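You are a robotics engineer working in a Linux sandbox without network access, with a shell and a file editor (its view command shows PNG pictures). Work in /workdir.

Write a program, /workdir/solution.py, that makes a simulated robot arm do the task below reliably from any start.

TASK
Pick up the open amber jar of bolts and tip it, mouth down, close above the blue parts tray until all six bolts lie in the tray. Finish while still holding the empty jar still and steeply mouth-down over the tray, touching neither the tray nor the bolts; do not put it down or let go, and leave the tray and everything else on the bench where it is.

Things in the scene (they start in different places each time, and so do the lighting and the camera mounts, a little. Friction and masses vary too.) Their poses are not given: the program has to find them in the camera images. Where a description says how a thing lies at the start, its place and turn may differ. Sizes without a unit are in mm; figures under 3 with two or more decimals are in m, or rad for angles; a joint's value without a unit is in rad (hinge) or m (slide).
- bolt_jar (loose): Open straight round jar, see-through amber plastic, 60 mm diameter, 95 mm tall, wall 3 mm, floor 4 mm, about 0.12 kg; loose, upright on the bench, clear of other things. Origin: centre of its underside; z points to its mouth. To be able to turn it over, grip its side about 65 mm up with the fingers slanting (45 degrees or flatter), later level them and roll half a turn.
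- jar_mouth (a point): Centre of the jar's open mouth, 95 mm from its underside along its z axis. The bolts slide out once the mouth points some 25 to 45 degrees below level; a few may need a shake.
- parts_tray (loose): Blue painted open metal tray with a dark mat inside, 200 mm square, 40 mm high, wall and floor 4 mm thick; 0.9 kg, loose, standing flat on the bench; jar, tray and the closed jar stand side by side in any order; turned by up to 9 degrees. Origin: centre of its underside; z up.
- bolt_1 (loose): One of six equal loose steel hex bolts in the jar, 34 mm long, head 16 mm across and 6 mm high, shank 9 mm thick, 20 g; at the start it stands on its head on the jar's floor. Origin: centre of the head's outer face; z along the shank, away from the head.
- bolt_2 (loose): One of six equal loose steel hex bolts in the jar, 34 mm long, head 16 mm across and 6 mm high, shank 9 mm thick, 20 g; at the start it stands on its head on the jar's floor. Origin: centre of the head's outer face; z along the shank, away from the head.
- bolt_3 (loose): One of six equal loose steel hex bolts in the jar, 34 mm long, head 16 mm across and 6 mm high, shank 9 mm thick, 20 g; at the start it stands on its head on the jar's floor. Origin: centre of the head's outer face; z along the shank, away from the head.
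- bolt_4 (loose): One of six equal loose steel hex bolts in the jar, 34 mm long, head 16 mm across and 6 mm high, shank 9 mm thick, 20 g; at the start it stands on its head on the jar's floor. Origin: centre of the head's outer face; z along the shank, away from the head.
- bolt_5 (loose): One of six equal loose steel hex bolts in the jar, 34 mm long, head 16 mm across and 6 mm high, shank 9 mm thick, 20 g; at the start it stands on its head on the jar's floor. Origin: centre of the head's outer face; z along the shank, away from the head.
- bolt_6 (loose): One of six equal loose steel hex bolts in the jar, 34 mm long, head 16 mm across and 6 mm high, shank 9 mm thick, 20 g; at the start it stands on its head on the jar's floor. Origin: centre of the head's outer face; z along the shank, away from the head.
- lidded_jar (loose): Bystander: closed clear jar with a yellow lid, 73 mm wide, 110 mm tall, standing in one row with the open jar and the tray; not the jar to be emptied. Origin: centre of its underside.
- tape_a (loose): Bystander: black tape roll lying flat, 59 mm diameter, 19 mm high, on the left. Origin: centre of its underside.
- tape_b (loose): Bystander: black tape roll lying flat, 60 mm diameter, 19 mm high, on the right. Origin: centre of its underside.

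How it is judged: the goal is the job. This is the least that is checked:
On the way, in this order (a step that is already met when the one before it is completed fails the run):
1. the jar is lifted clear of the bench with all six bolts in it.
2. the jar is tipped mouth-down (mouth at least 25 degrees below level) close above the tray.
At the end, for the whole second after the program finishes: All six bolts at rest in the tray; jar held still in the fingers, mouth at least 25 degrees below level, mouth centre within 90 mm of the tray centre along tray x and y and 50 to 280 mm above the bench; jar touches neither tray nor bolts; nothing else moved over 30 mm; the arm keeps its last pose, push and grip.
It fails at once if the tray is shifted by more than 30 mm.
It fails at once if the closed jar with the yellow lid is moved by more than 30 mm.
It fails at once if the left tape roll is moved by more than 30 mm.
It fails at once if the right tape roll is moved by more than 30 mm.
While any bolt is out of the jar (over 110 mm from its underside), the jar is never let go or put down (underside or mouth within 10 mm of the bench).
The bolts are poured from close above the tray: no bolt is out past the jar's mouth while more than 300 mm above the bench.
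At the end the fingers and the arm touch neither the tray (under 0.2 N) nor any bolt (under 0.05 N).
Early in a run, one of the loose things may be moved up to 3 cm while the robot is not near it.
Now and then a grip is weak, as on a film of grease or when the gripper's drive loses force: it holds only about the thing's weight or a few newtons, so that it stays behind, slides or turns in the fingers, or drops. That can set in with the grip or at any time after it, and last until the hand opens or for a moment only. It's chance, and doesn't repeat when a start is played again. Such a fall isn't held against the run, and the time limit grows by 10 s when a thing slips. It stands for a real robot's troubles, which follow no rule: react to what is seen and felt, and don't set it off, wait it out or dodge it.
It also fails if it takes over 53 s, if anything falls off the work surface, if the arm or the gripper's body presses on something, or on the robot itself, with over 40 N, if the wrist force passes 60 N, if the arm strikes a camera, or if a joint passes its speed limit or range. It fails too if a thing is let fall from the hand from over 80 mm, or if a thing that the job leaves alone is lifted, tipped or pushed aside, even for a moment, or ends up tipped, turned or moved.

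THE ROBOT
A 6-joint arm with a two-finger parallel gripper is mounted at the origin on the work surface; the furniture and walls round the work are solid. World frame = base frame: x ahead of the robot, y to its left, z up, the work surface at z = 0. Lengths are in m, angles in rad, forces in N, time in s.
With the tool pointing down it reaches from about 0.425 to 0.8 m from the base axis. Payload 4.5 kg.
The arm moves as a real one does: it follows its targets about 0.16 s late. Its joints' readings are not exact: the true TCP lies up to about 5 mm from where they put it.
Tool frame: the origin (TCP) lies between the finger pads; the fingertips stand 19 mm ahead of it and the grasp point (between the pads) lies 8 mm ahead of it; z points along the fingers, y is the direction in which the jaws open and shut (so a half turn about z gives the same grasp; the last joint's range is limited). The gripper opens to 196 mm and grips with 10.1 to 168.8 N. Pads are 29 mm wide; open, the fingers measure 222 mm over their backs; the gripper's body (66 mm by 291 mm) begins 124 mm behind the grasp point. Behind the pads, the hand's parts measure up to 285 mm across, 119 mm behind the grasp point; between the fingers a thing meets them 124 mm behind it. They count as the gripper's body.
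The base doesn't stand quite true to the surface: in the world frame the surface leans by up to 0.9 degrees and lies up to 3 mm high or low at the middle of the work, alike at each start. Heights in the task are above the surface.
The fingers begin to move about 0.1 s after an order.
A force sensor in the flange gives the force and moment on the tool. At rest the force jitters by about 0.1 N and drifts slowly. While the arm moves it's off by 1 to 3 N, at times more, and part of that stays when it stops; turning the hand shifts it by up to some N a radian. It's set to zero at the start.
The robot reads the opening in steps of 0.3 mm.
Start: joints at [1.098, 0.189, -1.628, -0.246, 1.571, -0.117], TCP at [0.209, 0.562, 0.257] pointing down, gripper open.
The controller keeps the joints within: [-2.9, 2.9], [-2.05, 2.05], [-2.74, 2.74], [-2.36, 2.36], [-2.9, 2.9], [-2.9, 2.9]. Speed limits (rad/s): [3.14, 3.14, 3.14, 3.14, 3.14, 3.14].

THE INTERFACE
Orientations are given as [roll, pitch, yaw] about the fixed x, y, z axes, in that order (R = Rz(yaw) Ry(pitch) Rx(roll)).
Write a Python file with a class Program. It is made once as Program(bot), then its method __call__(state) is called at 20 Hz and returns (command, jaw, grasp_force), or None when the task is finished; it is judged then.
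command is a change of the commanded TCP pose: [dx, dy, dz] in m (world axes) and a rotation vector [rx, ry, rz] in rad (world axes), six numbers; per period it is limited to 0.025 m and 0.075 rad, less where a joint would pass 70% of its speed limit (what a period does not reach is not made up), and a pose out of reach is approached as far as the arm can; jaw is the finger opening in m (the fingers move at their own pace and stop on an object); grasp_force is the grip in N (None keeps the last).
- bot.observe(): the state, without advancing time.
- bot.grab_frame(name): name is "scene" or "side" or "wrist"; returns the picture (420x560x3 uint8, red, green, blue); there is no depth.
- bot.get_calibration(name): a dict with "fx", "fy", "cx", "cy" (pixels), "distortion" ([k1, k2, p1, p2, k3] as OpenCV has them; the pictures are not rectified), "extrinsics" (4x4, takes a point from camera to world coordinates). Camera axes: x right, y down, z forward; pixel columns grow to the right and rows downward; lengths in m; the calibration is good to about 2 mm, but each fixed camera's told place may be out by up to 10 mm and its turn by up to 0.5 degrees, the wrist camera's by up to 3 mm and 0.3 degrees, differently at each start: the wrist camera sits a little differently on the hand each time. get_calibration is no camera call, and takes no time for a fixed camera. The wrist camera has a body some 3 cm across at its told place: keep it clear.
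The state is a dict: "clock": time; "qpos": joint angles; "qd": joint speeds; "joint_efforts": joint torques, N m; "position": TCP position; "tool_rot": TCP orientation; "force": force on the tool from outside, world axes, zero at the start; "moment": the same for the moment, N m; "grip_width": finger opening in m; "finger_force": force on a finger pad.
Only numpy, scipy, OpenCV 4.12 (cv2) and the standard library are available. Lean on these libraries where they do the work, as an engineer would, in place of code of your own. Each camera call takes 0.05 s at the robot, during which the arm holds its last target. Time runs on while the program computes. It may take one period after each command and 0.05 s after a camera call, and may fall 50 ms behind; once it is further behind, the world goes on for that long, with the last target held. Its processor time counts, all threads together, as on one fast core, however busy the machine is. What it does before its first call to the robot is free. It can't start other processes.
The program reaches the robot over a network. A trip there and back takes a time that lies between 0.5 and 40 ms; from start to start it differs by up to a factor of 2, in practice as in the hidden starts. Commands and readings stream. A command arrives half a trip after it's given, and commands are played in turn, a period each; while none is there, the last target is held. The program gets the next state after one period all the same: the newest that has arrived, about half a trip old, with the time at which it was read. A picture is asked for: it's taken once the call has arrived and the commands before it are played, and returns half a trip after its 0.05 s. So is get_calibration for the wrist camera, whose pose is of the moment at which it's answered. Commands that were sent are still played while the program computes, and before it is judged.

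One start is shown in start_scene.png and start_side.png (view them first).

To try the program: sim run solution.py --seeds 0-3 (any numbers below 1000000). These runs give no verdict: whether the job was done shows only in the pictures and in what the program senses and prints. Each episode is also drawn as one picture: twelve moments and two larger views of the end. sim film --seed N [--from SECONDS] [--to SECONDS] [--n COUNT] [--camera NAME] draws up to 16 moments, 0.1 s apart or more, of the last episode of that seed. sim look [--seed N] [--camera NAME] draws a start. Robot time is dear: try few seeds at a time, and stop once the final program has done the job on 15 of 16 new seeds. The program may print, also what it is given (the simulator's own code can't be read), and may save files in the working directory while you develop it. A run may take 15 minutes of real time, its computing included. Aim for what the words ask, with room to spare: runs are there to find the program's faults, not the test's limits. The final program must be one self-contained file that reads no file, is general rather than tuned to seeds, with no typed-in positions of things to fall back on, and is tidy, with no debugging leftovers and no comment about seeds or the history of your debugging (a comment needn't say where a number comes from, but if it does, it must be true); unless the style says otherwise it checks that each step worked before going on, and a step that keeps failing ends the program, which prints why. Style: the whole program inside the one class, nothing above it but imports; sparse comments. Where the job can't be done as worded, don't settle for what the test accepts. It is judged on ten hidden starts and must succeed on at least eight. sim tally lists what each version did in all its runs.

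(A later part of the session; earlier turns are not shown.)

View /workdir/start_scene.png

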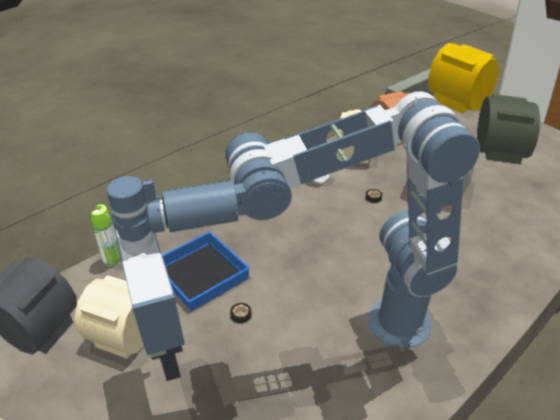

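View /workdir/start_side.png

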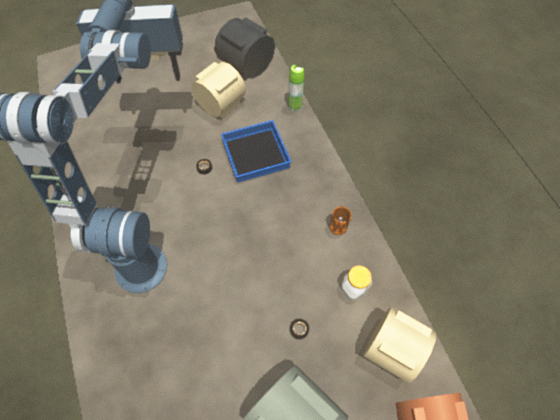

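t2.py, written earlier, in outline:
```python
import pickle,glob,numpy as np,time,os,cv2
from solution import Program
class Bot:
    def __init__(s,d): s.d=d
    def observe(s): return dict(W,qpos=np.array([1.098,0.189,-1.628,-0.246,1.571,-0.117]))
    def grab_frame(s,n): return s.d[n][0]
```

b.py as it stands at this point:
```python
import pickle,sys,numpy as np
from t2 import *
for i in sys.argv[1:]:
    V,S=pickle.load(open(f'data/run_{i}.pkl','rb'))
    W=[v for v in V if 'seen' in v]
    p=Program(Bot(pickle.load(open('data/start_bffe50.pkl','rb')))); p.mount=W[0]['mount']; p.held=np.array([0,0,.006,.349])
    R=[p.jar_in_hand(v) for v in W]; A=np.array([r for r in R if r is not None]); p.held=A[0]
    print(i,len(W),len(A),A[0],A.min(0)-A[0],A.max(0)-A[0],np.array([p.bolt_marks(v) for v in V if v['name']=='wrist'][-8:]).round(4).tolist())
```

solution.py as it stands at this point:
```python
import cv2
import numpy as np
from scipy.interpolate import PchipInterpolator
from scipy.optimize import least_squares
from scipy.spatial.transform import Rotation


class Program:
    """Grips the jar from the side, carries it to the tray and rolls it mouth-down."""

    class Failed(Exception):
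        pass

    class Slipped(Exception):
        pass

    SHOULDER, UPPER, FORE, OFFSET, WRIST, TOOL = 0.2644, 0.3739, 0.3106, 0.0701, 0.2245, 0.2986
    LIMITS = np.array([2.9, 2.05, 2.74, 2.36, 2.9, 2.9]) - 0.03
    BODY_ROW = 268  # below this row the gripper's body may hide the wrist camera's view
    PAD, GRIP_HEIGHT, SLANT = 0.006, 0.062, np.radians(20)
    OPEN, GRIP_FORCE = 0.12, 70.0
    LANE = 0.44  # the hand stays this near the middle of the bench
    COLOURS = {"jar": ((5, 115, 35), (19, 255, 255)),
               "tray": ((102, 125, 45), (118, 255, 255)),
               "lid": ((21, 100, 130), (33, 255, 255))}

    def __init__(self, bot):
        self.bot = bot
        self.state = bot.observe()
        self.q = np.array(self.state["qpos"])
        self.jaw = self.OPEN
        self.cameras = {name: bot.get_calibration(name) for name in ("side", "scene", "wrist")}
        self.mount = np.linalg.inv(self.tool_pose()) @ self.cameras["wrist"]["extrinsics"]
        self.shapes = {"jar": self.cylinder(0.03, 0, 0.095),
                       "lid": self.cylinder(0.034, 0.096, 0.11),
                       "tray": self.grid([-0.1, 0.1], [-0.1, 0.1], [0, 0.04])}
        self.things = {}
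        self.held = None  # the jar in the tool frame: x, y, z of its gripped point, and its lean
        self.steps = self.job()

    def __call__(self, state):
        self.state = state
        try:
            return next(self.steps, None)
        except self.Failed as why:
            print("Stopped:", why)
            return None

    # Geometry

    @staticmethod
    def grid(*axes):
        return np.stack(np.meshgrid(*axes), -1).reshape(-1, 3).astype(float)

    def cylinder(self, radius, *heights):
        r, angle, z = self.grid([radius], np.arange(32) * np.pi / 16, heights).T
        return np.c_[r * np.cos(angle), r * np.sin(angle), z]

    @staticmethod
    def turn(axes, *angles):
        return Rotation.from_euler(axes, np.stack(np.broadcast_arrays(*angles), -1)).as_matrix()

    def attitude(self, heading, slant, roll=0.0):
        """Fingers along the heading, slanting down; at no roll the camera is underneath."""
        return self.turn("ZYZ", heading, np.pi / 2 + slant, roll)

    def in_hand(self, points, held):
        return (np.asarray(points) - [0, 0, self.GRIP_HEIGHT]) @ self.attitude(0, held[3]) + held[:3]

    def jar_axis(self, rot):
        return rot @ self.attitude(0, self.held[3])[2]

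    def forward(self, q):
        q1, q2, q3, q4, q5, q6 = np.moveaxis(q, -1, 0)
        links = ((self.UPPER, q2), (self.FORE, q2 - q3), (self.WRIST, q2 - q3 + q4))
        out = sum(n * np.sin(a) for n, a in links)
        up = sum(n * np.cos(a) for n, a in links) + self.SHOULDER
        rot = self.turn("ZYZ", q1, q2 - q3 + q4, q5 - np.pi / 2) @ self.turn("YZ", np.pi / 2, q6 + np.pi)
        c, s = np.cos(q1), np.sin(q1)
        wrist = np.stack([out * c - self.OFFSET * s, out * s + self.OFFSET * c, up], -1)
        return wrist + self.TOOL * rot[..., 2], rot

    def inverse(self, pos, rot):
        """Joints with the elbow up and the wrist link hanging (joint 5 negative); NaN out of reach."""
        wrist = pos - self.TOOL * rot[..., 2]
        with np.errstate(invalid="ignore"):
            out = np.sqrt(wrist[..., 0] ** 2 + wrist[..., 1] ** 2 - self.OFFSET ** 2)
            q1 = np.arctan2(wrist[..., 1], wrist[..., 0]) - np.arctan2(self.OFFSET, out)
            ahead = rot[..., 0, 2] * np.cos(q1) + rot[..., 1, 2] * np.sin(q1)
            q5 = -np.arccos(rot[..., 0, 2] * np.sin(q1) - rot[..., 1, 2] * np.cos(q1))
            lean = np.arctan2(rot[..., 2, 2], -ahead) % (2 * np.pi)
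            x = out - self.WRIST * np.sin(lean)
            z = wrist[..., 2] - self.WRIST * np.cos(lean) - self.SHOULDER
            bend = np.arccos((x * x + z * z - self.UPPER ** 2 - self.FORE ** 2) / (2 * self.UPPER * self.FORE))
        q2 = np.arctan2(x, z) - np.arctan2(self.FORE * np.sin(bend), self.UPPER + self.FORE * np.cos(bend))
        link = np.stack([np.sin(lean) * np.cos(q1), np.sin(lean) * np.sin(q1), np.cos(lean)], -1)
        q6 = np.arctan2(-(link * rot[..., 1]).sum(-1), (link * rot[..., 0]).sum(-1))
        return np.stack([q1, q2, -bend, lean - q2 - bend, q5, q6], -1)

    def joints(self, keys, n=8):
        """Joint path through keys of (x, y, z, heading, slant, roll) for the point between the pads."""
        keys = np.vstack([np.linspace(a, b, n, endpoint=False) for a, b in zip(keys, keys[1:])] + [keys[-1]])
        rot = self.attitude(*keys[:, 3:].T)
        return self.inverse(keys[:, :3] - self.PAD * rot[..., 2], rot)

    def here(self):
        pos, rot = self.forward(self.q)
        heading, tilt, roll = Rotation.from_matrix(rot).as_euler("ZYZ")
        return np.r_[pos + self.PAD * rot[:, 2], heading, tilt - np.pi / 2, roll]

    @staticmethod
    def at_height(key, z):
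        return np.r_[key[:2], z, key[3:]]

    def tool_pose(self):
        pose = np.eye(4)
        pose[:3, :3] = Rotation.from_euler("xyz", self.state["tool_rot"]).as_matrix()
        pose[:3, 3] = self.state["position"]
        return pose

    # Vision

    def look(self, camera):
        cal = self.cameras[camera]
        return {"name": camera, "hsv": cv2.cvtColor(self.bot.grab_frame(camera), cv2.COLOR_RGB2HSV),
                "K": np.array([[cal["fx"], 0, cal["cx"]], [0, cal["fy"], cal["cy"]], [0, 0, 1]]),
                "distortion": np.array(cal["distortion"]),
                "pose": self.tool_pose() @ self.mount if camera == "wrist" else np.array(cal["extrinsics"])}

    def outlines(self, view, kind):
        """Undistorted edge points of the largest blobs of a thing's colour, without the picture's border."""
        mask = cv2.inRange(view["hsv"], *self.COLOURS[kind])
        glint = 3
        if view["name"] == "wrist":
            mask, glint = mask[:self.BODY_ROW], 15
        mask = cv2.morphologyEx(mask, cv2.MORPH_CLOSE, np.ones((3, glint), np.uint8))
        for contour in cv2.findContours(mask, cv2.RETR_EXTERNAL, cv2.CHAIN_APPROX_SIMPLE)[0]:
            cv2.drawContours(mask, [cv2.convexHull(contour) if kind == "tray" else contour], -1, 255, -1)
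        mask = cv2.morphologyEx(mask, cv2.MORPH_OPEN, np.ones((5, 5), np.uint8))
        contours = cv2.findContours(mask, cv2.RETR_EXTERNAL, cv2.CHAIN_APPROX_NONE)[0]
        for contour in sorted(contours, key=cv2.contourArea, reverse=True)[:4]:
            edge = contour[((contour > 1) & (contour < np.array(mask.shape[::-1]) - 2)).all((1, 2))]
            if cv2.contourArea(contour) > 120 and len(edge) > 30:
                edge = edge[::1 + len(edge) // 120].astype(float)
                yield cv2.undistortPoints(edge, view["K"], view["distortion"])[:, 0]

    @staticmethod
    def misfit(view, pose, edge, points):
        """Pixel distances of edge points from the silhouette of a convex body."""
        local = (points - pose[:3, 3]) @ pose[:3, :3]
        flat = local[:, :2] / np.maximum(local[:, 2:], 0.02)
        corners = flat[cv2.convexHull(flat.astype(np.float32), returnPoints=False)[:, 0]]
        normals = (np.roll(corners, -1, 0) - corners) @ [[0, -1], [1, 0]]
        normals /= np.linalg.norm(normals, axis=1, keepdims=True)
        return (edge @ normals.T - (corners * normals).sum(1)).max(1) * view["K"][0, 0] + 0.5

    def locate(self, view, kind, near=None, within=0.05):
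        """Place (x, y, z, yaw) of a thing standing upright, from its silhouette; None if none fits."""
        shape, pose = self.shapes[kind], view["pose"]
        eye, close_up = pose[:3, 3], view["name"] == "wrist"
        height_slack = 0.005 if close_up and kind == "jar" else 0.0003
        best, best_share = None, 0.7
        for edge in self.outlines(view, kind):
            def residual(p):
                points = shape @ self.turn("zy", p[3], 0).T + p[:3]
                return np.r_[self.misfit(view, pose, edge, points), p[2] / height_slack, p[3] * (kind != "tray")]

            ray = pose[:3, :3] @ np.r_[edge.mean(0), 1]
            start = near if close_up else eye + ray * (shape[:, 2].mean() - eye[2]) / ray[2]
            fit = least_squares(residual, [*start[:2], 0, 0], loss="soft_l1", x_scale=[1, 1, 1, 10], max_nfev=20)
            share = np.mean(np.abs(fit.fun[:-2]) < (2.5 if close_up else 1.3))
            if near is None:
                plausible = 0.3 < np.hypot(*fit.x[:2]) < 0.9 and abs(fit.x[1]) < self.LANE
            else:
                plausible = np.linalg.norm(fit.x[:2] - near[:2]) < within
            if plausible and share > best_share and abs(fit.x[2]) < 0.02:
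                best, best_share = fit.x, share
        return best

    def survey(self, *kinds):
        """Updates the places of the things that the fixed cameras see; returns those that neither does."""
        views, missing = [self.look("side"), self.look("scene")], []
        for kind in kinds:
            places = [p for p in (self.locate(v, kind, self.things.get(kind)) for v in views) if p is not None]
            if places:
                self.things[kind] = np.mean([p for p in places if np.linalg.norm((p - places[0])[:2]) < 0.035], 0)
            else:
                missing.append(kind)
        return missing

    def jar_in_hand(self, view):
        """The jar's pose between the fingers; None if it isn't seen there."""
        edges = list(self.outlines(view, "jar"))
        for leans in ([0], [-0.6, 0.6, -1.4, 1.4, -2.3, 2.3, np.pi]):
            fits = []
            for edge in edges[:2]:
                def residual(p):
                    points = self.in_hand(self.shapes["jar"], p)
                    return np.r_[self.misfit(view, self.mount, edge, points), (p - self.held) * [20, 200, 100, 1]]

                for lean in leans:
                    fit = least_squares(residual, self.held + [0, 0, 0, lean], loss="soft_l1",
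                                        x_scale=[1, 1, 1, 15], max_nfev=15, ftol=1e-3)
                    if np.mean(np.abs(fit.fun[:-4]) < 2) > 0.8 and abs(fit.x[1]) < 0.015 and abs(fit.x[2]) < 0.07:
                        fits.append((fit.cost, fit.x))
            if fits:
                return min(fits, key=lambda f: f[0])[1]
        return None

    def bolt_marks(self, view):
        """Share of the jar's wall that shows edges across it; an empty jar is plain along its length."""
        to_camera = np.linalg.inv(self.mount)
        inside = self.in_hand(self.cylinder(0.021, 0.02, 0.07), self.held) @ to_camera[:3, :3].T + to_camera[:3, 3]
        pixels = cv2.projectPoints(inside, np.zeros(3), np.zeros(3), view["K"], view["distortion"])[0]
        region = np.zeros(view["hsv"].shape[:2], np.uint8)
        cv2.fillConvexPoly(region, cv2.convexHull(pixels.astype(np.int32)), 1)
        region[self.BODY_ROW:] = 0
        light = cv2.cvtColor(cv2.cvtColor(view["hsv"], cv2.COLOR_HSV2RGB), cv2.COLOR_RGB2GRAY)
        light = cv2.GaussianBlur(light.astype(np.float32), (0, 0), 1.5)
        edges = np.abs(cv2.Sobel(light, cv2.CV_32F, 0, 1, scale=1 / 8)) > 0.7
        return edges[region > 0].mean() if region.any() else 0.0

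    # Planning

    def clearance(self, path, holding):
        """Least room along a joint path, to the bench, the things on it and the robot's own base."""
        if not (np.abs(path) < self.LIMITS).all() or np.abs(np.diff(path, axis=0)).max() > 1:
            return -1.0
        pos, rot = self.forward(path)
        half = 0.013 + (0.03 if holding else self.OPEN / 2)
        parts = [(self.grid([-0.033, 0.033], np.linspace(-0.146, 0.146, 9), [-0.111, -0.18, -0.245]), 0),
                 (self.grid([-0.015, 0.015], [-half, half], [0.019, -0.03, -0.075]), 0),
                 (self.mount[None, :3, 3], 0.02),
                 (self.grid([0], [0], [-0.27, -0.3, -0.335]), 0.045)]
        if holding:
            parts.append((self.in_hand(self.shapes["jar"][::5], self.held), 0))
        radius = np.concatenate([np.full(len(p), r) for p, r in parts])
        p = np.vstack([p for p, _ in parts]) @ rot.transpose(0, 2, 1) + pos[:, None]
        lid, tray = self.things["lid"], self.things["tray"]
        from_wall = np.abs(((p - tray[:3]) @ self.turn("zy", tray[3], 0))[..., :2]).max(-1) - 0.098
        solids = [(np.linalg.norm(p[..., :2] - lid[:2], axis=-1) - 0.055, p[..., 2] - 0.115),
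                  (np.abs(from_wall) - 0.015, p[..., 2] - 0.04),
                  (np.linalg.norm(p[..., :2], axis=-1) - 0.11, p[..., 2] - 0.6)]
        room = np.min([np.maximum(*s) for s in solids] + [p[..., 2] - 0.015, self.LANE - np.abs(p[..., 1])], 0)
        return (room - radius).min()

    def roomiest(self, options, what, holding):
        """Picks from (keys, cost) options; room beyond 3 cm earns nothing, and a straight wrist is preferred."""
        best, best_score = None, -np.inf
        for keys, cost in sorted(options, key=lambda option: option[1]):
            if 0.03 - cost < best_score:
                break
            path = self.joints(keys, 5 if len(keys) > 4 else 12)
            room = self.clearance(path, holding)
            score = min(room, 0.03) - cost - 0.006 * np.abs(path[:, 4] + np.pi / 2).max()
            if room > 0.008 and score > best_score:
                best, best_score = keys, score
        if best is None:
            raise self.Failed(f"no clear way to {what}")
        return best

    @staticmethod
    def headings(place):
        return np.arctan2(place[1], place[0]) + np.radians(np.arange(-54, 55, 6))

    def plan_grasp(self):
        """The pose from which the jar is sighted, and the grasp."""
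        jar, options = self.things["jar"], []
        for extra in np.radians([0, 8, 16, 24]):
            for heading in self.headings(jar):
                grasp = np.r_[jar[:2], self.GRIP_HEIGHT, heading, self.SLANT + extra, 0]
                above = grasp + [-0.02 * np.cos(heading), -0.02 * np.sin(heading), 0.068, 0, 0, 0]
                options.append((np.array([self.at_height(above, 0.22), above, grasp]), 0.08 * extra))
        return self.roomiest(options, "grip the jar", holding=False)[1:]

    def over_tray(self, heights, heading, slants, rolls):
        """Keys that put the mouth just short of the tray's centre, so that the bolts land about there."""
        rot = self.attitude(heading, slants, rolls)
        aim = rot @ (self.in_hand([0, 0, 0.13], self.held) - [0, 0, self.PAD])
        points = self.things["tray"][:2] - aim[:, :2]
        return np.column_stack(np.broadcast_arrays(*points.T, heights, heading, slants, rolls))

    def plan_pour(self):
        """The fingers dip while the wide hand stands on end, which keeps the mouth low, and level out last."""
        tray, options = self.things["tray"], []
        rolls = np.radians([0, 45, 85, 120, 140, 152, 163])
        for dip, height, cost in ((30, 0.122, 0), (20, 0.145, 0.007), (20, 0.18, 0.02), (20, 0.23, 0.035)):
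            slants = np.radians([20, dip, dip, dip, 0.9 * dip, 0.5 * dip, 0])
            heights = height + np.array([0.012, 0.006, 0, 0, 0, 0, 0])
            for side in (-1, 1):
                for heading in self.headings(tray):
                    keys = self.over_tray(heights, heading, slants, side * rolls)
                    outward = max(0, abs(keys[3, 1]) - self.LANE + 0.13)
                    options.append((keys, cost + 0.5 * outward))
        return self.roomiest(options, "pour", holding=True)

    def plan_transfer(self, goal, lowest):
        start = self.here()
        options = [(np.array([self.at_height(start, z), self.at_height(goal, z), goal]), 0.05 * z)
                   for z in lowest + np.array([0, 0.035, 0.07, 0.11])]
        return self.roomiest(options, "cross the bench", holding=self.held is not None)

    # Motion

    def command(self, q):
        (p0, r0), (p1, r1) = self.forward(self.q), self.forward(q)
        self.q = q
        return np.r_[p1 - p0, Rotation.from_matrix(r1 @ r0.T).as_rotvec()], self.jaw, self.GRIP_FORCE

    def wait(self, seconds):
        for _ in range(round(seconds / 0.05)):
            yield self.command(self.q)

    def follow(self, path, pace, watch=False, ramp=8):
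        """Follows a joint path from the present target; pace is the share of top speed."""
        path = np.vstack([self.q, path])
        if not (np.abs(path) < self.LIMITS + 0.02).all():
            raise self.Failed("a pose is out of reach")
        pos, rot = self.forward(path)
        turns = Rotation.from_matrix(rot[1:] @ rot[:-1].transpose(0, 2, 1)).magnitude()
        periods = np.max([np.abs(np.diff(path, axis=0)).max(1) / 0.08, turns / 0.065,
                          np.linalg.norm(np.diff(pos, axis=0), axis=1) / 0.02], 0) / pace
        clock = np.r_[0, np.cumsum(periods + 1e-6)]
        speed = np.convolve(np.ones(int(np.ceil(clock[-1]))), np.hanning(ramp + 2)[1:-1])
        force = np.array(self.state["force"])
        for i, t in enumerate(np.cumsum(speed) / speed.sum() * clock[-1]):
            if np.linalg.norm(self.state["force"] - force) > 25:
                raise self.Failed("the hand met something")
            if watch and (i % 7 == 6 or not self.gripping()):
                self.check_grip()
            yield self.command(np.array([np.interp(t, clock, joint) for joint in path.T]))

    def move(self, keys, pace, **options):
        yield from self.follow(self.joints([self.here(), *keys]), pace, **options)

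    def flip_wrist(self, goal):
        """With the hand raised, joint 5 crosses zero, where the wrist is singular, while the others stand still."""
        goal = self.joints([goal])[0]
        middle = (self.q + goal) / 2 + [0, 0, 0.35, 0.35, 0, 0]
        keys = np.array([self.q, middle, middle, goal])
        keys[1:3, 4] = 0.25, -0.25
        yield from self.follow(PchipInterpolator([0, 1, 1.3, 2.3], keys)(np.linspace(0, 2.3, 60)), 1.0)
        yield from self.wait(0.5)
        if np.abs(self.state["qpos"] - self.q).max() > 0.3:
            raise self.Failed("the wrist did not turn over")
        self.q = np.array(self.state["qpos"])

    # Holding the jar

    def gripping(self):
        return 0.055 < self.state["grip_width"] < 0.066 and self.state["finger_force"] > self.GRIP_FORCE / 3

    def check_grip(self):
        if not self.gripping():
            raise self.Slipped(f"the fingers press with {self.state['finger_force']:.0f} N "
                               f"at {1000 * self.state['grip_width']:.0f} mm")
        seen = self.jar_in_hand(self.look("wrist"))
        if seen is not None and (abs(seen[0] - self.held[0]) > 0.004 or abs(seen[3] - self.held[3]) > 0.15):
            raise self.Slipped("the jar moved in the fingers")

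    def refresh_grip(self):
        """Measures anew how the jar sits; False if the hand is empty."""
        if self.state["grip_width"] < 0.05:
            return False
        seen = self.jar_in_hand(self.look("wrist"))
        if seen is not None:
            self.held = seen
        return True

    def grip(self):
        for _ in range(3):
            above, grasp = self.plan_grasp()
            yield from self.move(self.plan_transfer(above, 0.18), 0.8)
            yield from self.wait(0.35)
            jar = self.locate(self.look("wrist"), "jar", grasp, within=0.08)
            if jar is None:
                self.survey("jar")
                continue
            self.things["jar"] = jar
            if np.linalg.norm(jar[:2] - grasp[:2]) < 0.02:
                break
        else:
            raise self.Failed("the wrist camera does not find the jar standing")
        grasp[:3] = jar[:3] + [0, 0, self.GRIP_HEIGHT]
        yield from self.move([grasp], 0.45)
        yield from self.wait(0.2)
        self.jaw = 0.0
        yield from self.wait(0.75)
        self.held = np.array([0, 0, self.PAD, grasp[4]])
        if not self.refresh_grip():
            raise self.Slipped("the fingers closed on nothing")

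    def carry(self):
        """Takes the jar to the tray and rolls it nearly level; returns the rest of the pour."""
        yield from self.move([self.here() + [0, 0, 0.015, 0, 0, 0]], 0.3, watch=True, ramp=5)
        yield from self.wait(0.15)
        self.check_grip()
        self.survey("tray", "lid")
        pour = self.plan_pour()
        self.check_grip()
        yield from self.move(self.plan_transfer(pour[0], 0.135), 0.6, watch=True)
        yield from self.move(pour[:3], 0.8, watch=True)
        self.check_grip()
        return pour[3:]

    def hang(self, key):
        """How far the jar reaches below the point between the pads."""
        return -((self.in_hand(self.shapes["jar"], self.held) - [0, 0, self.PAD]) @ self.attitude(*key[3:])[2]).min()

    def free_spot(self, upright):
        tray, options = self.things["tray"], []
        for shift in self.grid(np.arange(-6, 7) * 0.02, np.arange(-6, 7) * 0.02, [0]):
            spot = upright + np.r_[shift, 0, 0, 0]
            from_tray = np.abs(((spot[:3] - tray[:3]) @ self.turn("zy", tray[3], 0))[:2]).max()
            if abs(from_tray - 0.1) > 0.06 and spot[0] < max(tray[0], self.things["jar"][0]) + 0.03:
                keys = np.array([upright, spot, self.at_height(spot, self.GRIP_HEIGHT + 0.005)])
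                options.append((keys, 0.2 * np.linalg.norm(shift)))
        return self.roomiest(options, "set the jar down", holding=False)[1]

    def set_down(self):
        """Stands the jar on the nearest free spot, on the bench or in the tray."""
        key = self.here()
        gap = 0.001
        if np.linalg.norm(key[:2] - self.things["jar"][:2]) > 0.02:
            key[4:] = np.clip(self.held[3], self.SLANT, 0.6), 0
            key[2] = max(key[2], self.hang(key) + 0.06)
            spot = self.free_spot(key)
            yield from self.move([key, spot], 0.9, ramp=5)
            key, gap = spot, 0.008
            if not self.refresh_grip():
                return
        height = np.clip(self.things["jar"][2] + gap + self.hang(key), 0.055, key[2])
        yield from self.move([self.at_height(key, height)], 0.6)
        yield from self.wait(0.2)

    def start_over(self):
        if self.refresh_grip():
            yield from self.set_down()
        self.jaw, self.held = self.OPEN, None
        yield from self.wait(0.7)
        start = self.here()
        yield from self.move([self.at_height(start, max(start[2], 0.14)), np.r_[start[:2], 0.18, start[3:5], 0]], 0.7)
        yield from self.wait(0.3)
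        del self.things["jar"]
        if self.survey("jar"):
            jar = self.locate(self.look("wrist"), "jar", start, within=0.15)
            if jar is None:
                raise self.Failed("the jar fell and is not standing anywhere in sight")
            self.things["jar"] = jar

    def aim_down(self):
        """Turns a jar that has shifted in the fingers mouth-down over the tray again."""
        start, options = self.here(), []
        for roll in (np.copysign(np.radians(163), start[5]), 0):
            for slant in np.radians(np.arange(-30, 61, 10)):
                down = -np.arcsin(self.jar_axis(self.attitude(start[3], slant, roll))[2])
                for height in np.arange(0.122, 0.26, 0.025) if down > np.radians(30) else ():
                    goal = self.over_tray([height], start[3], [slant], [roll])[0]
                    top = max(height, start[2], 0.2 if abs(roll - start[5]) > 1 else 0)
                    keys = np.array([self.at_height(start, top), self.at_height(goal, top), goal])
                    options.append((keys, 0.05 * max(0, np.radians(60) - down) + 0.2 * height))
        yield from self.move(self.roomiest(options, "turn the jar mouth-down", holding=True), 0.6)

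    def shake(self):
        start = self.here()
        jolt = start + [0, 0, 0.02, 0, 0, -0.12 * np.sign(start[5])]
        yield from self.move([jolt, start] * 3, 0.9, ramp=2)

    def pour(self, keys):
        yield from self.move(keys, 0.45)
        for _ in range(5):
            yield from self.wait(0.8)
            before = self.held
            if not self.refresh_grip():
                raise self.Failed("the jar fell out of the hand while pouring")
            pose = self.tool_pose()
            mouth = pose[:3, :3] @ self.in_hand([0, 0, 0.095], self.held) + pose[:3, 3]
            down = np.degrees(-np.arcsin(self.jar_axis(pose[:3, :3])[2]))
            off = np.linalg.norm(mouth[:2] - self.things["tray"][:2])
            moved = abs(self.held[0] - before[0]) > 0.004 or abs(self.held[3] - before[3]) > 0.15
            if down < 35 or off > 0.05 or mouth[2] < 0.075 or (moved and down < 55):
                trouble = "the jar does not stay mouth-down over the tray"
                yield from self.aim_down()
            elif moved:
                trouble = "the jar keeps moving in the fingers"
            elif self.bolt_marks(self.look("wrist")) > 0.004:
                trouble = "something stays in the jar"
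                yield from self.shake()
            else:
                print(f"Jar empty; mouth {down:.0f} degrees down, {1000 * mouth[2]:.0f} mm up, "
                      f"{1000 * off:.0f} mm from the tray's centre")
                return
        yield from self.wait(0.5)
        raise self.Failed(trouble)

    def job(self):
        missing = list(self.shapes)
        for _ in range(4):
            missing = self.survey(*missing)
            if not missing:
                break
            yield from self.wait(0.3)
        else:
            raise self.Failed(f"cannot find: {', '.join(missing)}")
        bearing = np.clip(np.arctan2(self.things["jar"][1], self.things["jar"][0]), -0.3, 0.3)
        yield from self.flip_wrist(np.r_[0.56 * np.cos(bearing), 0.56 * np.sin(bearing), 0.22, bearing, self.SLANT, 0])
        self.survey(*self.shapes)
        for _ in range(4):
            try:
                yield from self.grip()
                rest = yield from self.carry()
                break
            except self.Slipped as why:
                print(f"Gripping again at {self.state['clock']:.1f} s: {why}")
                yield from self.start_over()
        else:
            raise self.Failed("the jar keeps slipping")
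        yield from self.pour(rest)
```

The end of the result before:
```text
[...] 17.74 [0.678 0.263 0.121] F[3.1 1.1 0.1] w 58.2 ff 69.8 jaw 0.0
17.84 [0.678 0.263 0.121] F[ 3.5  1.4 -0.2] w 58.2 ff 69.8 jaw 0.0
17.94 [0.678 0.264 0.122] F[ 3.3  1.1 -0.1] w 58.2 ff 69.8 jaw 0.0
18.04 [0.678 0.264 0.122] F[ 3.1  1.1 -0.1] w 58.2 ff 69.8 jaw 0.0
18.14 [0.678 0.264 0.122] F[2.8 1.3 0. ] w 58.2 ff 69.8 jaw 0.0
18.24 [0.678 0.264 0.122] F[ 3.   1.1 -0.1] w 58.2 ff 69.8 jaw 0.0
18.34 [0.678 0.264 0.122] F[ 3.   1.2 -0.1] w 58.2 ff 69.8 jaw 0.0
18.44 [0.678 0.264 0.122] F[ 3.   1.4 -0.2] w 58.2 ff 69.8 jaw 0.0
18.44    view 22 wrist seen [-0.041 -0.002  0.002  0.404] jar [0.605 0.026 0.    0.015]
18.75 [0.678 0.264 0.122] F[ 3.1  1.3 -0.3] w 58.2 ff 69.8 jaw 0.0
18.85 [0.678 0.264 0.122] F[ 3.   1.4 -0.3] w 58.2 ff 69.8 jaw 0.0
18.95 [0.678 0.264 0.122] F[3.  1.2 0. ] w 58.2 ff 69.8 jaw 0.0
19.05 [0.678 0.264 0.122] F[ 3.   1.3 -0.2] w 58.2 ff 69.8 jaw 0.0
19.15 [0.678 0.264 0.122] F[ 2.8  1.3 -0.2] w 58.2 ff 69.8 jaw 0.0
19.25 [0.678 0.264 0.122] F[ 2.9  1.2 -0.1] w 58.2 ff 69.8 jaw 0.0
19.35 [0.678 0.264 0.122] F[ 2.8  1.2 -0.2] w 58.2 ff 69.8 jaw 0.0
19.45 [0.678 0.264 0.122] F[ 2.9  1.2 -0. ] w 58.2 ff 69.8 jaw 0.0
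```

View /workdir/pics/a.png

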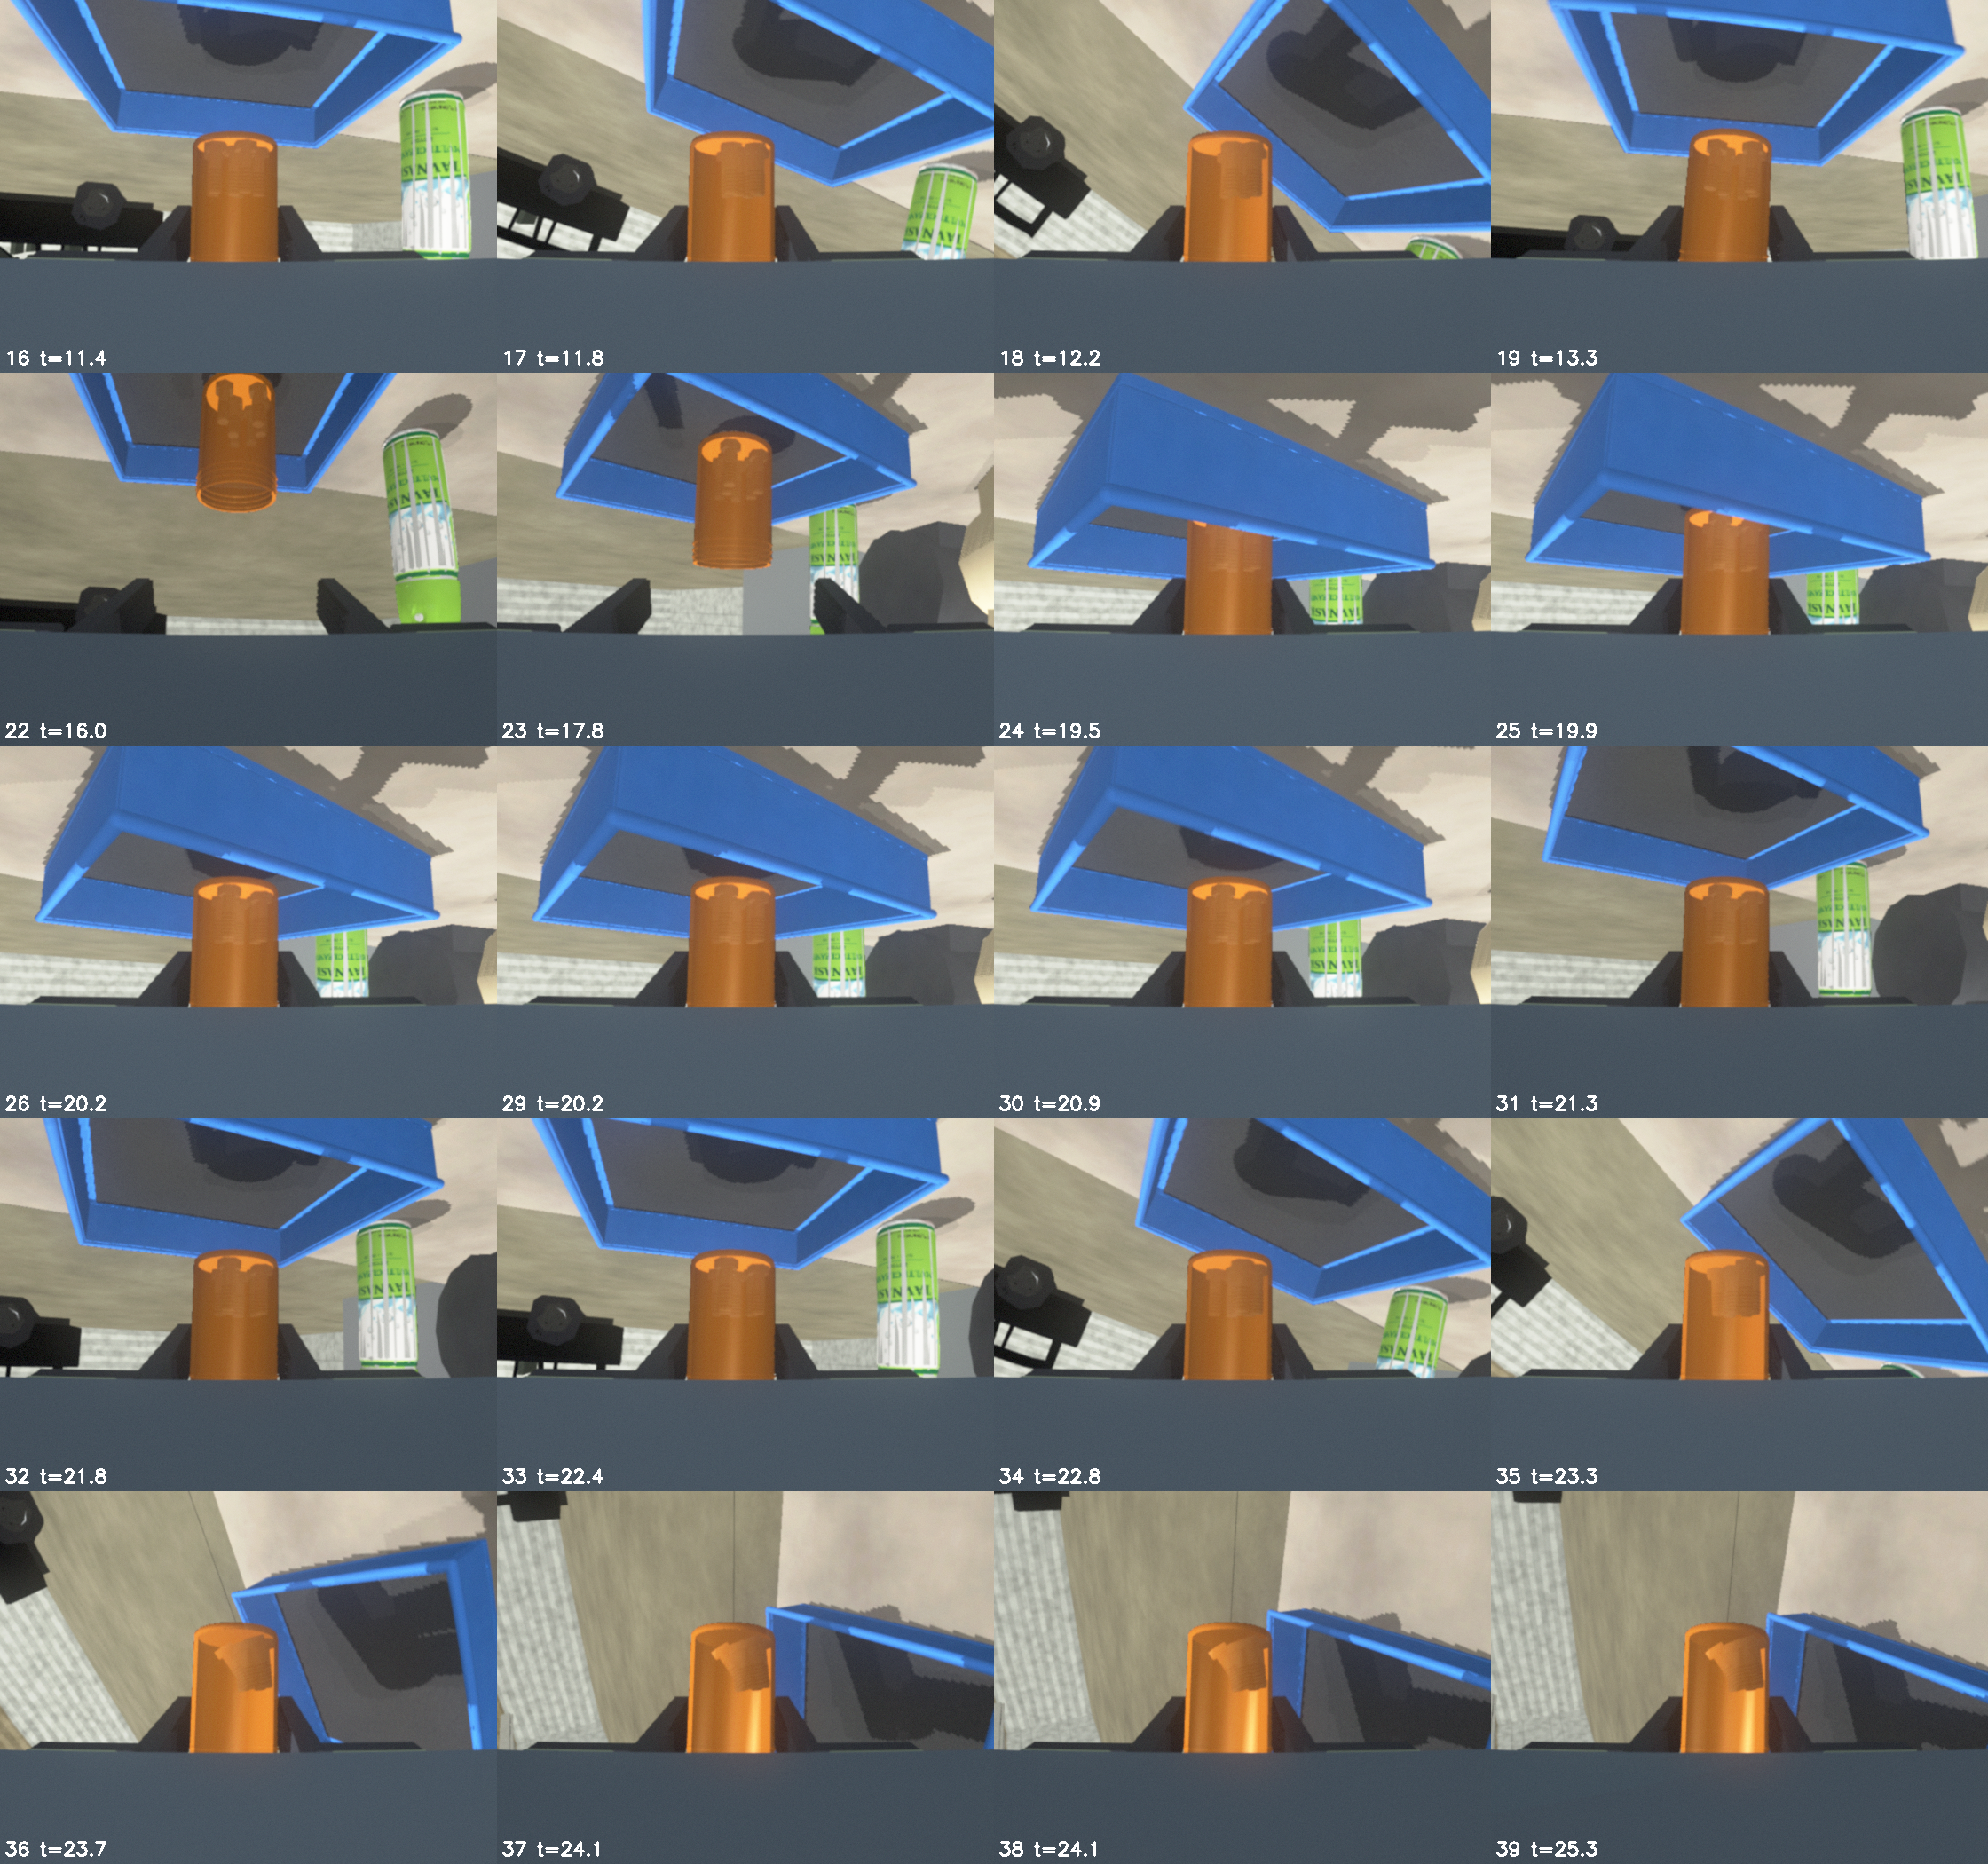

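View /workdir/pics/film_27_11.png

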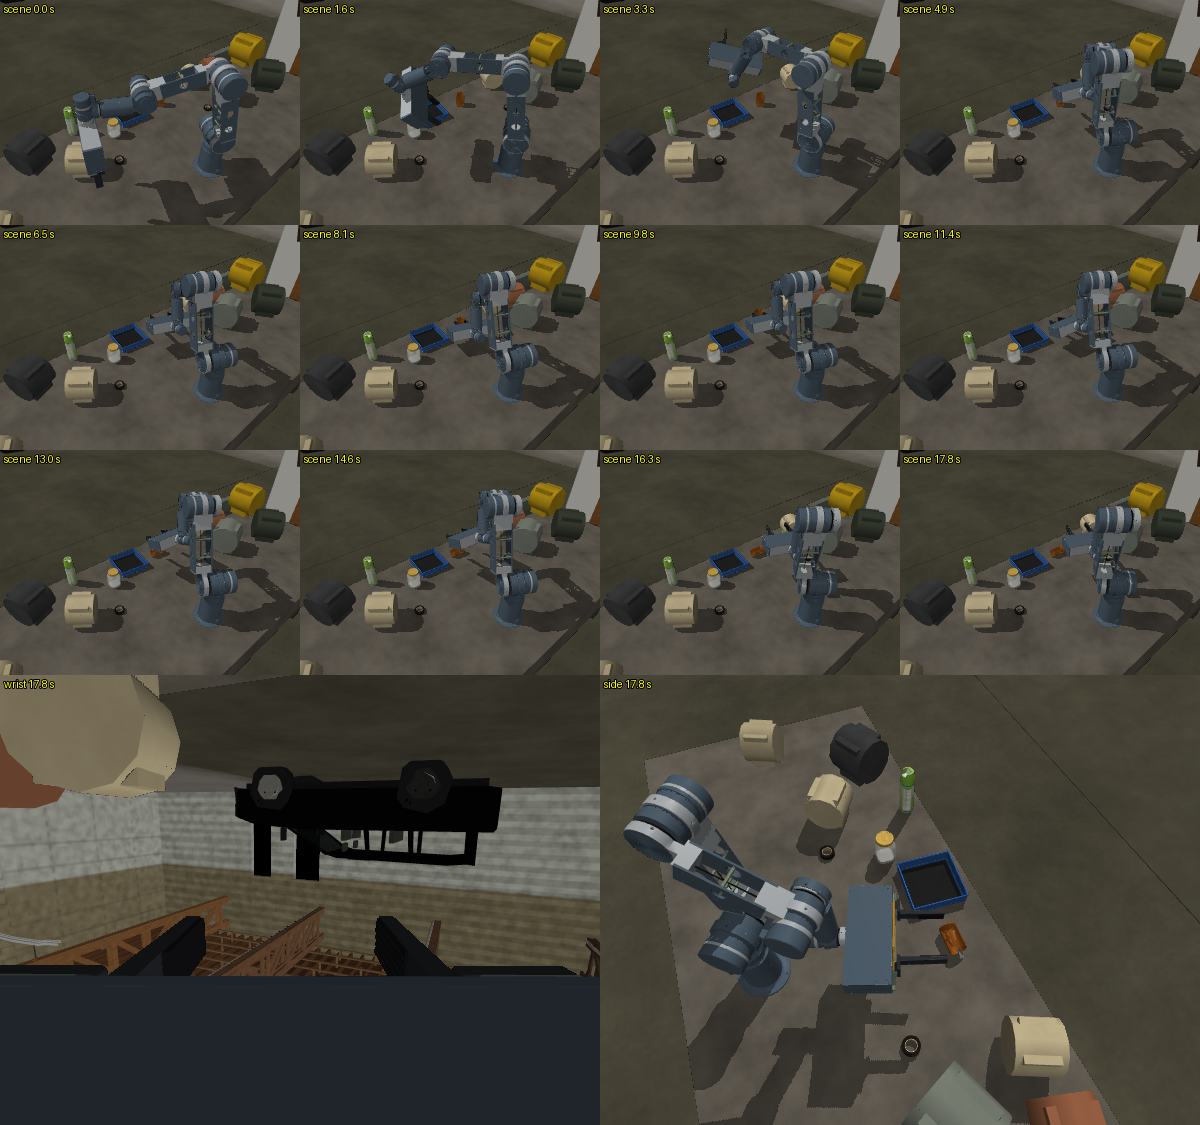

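```bash
cd /workdir; python3 - <<'E'
s=open('solution.py').read()
s=s.replace('''            mask, glint = mask[:self.BODY_ROW], 15
''','''            mask, glint = mask[:self.BODY_ROW], 15
            chroma = view["hsv"][:self.BODY_ROW, :, 1:].prod(-1, dtype=float)
            if mask.any():
                mask[chroma < self.CH * np.median(chroma[mask > 0])] = 0
''').replace("[20, 200, 100, 1]","[20, 200, self.ZW, 1]")
open('sol2.py','w').write(s)
E
cat > b.py <<'E'
import pickle,sys,numpy as np
from t2 import *
from sol2 import Program
D={i:pickle.load(open(f'data/run_{i}.pkl','rb'))[0] for i in "f058c9 dbf3de 8f6194 70a6a0 fbe554 33cc85 67626c 8dde25 b05d47 bffe50".split()}
for ch,zw in ((0,100),(.35,100),(.5,100),(.5,1000),(.35,1000)):
  print(ch,zw)
  for i,V in D.items():
    W=[v for v in V if 'seen' in v][-16:]
    p=Program(Bot(pickle.load(open('data/start_bffe50.pkl','rb')))); p.CH=ch;p.ZW=zw;p.mount=W[0]['mount']; p.held=np.array([0,0,.004,.349])
    R=[p.jar_in_hand(v) for v in W]; A=np.array([r for r in R if r is not None]); m=np.median(A,0)
    print('  ',i,len(W),len(A),m,A.min(0)-m,A.max(0)-m)
E
python3 b.py
```

```text
0 100
   f058c9 16 16 [-0.001 -0.002  0.     0.433] [-0.    -0.    -0.001 -0.022] [0.001 0.    0.002 0.022]
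   dbf3de 16 16 [-0.001  0.002 -0.001  0.422] [-0.    -0.001 -0.001 -0.038] [0.    0.    0.003 0.007]
   8f6194 16 16 [-0.     0.     0.     0.448] [-0.    -0.    -0.002 -0.023] [0.001 0.    0.001 0.026]
   70a6a0 16 16 [-0.001  0.     0.001  0.422] [-0.001 -0.    -0.002 -0.02 ] [0.    0.001 0.001 0.023]
   fbe554 16 16 [-0.001  0.001  0.     0.451] [-0.001 -0.001 -0.001 -0.07 ] [0.001 0.    0.002 0.047]
   33cc85 16 16 [-0.001  0.001  0.001  0.421] [-0.    -0.    -0.001 -0.038] [0.001 0.    0.001 0.02 ]
   67626c 16 13 [-0.001  0.002 -0.     0.447] [-0.    -0.    -0.005 -0.028] [0.001 0.    0.002 0.077]
   8dde25 16 16 [-0.001 -0.001  0.001  0.434] [-0.    -0.    -0.    -0.019] [0.001 0.    0.002 0.141]
   b05d47 16 16 [-0.001 -0.     0.001  0.42 ] [-0.001 -0.    -0.002 -0.031] [0.001 0.    0.001 0.034]
   bffe50 16 16 [-0.001  0.001 -0.001  0.425] [-0.    -0.    -0.002 -0.02 ] [0.    0.    0.002 0.017]
0.35 100
   f058c9 16 16 [-0.001 -0.002  0.002  0.415] [-0.    -0.    -0.002 -0.015] [0.001 0.    0.001 0.023]
   dbf3de 16 16 [-0.001  0.002 -0.001  0.414] [-0.    -0.001 -0.001 -0.025] [0.    0.    0.002 0.005]
   8f6194 16 16 [-0.     0.     0.001  0.44 ] [-0.    -0.    -0.001 -0.026] [0.001 0.    0.001 0.028]
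   70a6a0 16 16 [-0.001  0.     0.002  0.408] [-0.001 -0.    -0.001 -0.019] [0.    0.001 0.001 0.025]
   fbe554 16 16 [-0.001  0.001  0.002  0.437] [-0.001 -0.001 -0.001 -0.07 ] [0.001 0.    0.001 0.064]
   33cc85 16 16 [-0.001  0.001  0.002  0.407] [-0.    -0.    -0.001 -0.037] [0.001 0.    0.001 0.025]
   67626c 16 13 [-0.001  0.002  0.     0.44 ] [-0.    -0.    -0.001 -0.025] [0.001 0.    0.002 0.018]
   8dde25 16 16 [-0.001 -0.001  0.001  0.425] [-0.    -0.    -0.001 -0.023] [0.001 0.    0.001 0.153]
   b05d47 16 16 [-0.001 -0.     0.002  0.404] [-0.    -0.    -0.001 -0.031] [0.001 0.    0.002 0.036]
   bffe50 16 16 [-0.001  0.001  0.     0.419] [-0.    -0.    -0.001 -0.032] [0.    0.    0.002 0.016]
0.5 100
   f058c9 16 16 [-0.001 -0.002  0.003  0.409] [-0.    -0.    -0.002 -0.013] [0.001 0.    0.001 0.023]
   dbf3de 16 16 [-0.001  0.002  0.001  0.41 ] [-0.    -0.001 -0.001 -0.032] [0.    0.    0.002 0.009]
   8f6194 16 16 [-0.     0.     0.002  0.429] [-0.    -0.    -0.002 -0.015] [0.001 0.    0.001 0.024]
   70a6a0 16 16 [-0.001  0.     0.004  0.406] [-0.    -0.    -0.001 -0.023] [0.    0.001 0.002 0.033]
   fbe554 16 16 [-0.001  0.001  0.003  0.432] [-0.001 -0.001 -0.001 -0.071] [0.001 0.    0.003 0.077]
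   33cc85 16 16 [-0.001  0.001  0.005  0.398] [-0.    -0.    -0.001 -0.02 ] [0.001 0.    0.001 0.012]
   67626c 16 13 [-0.001  0.002  0.002  0.423] [-0.    -0.001 -0.001 -0.019] [0.001 0.    0.002 0.063]
   8dde25 16 16 [-0.001 -0.001  0.003  0.405] [-0.    -0.001 -0.002 -0.025] [0.001 0.    0.003 0.154]
   b05d47 16 16 [-0.001 -0.     0.005  0.398] [-0.001 -0.    -0.001 -0.024] [0.    0.    0.001 0.017]
   bffe50 16 16 [-0.001  0.001  0.001  0.406] [-0.    -0.001 -0.001 -0.027] [0.    0.    0.003 0.024]
0.5 1000
   f058c9 16 16 [-0.001 -0.002  0.003  0.404] [-0.    -0.    -0.002 -0.017] [0.001 0.    0.001 0.017]
   dbf3de 16 16 [-0.001  0.002  0.002  0.395] [-0.    -0.001 -0.    -0.02 ] [0.    0.    0.001 0.01 ]
   8f6194 16 16 [-0.     0.     0.003  0.42 ] [-0.    -0.    -0.002 -0.017] [0.001 0.    0.001 0.024]
   70a6a0 16 16 [-0.001  0.     0.004  0.403] [-0.    -0.    -0.001 -0.014] [0.    0.001 0.001 0.037]
   fbe554 16 16 [-0.001  0.001  0.003  0.423] [-0.001 -0.001 -0.001 -0.067] [0.001 0.    0.002 0.097]
   33cc85 16 16 [-0.001  0.001  0.004  0.402] [-0.    -0.    -0.001 -0.027] [0.001 0.    0.    0.014]
   67626c 16 13 [-0.001  0.002  0.003  0.413] [-0.    -0.001 -0.001 -0.019] [0.001 0.    0.001 0.059]
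   8dde25 16 16 [-0.001 -0.001  0.004  0.402] [-0.    -0.001 -0.001 -0.024] [0.001 0.    0.002 0.162]
   b05d47 16 16 [-0.001 -0.     0.004  0.402] [-0.001 -0.    -0.    -0.02 ] [0.    0.    0.001 0.02 ]
   bffe50 16 16 [-0.001  0.001  0.002  0.395] [-0.    -0.001 -0.001 -0.027] [0.    0.    0.002 0.023]
0.35 1000
   f058c9 16 16 [-0.001 -0.002  0.003  0.404] [-0.    -0.    -0.001 -0.017] [0.001 0.    0.001 0.02 ]
   dbf3de 16 16 [-0.001  0.002  0.     0.396] [-0.    -0.001 -0.    -0.023] [0.    0.    0.002 0.009]
   8f6194 16 16 [-0.     0.     0.002  0.425] [-0.    -0.    -0.001 -0.023] [0.001 0.    0.001 0.029]
   70a6a0 16 16 [-0.001  0.     0.003  0.401] [-0.001 -0.    -0.001 -0.024] [0.    0.001 0.    0.024]
   fbe554 16 16 [-0.001  0.001  0.003  0.425] [-0.001 -0.001 -0.001 -0.068] [0.001 0.    0.001 0.062]
   33cc85 16 16 [-0.001  0.001  0.003  0.397] [-0.    -0.    -0.001 -0.031] [0.001 0.    0.001 0.025]
   67626c 16 13 [-0.001  0.002  0.002  0.421] [-0.    -0.    -0.001 -0.019] [0.001 0.    0.001 0.024]
   8dde25 16 16 [-0.001 -0.001  0.002  0.411] [-0.    -0.    -0.001 -0.02 ] [0.001 0.    0.001 0.159]
   b05d47 16 16 [-0.001 -0.     0.003  0.394] [-0.    -0.    -0.001 -0.028] [0.001 0.    0.001 0.033]
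   bffe50 16 16 [-0.001  0.001  0.001  0.406] [-0.    -0.    -0.001 -0.031] [0.    0.    0.002 0.018]
```

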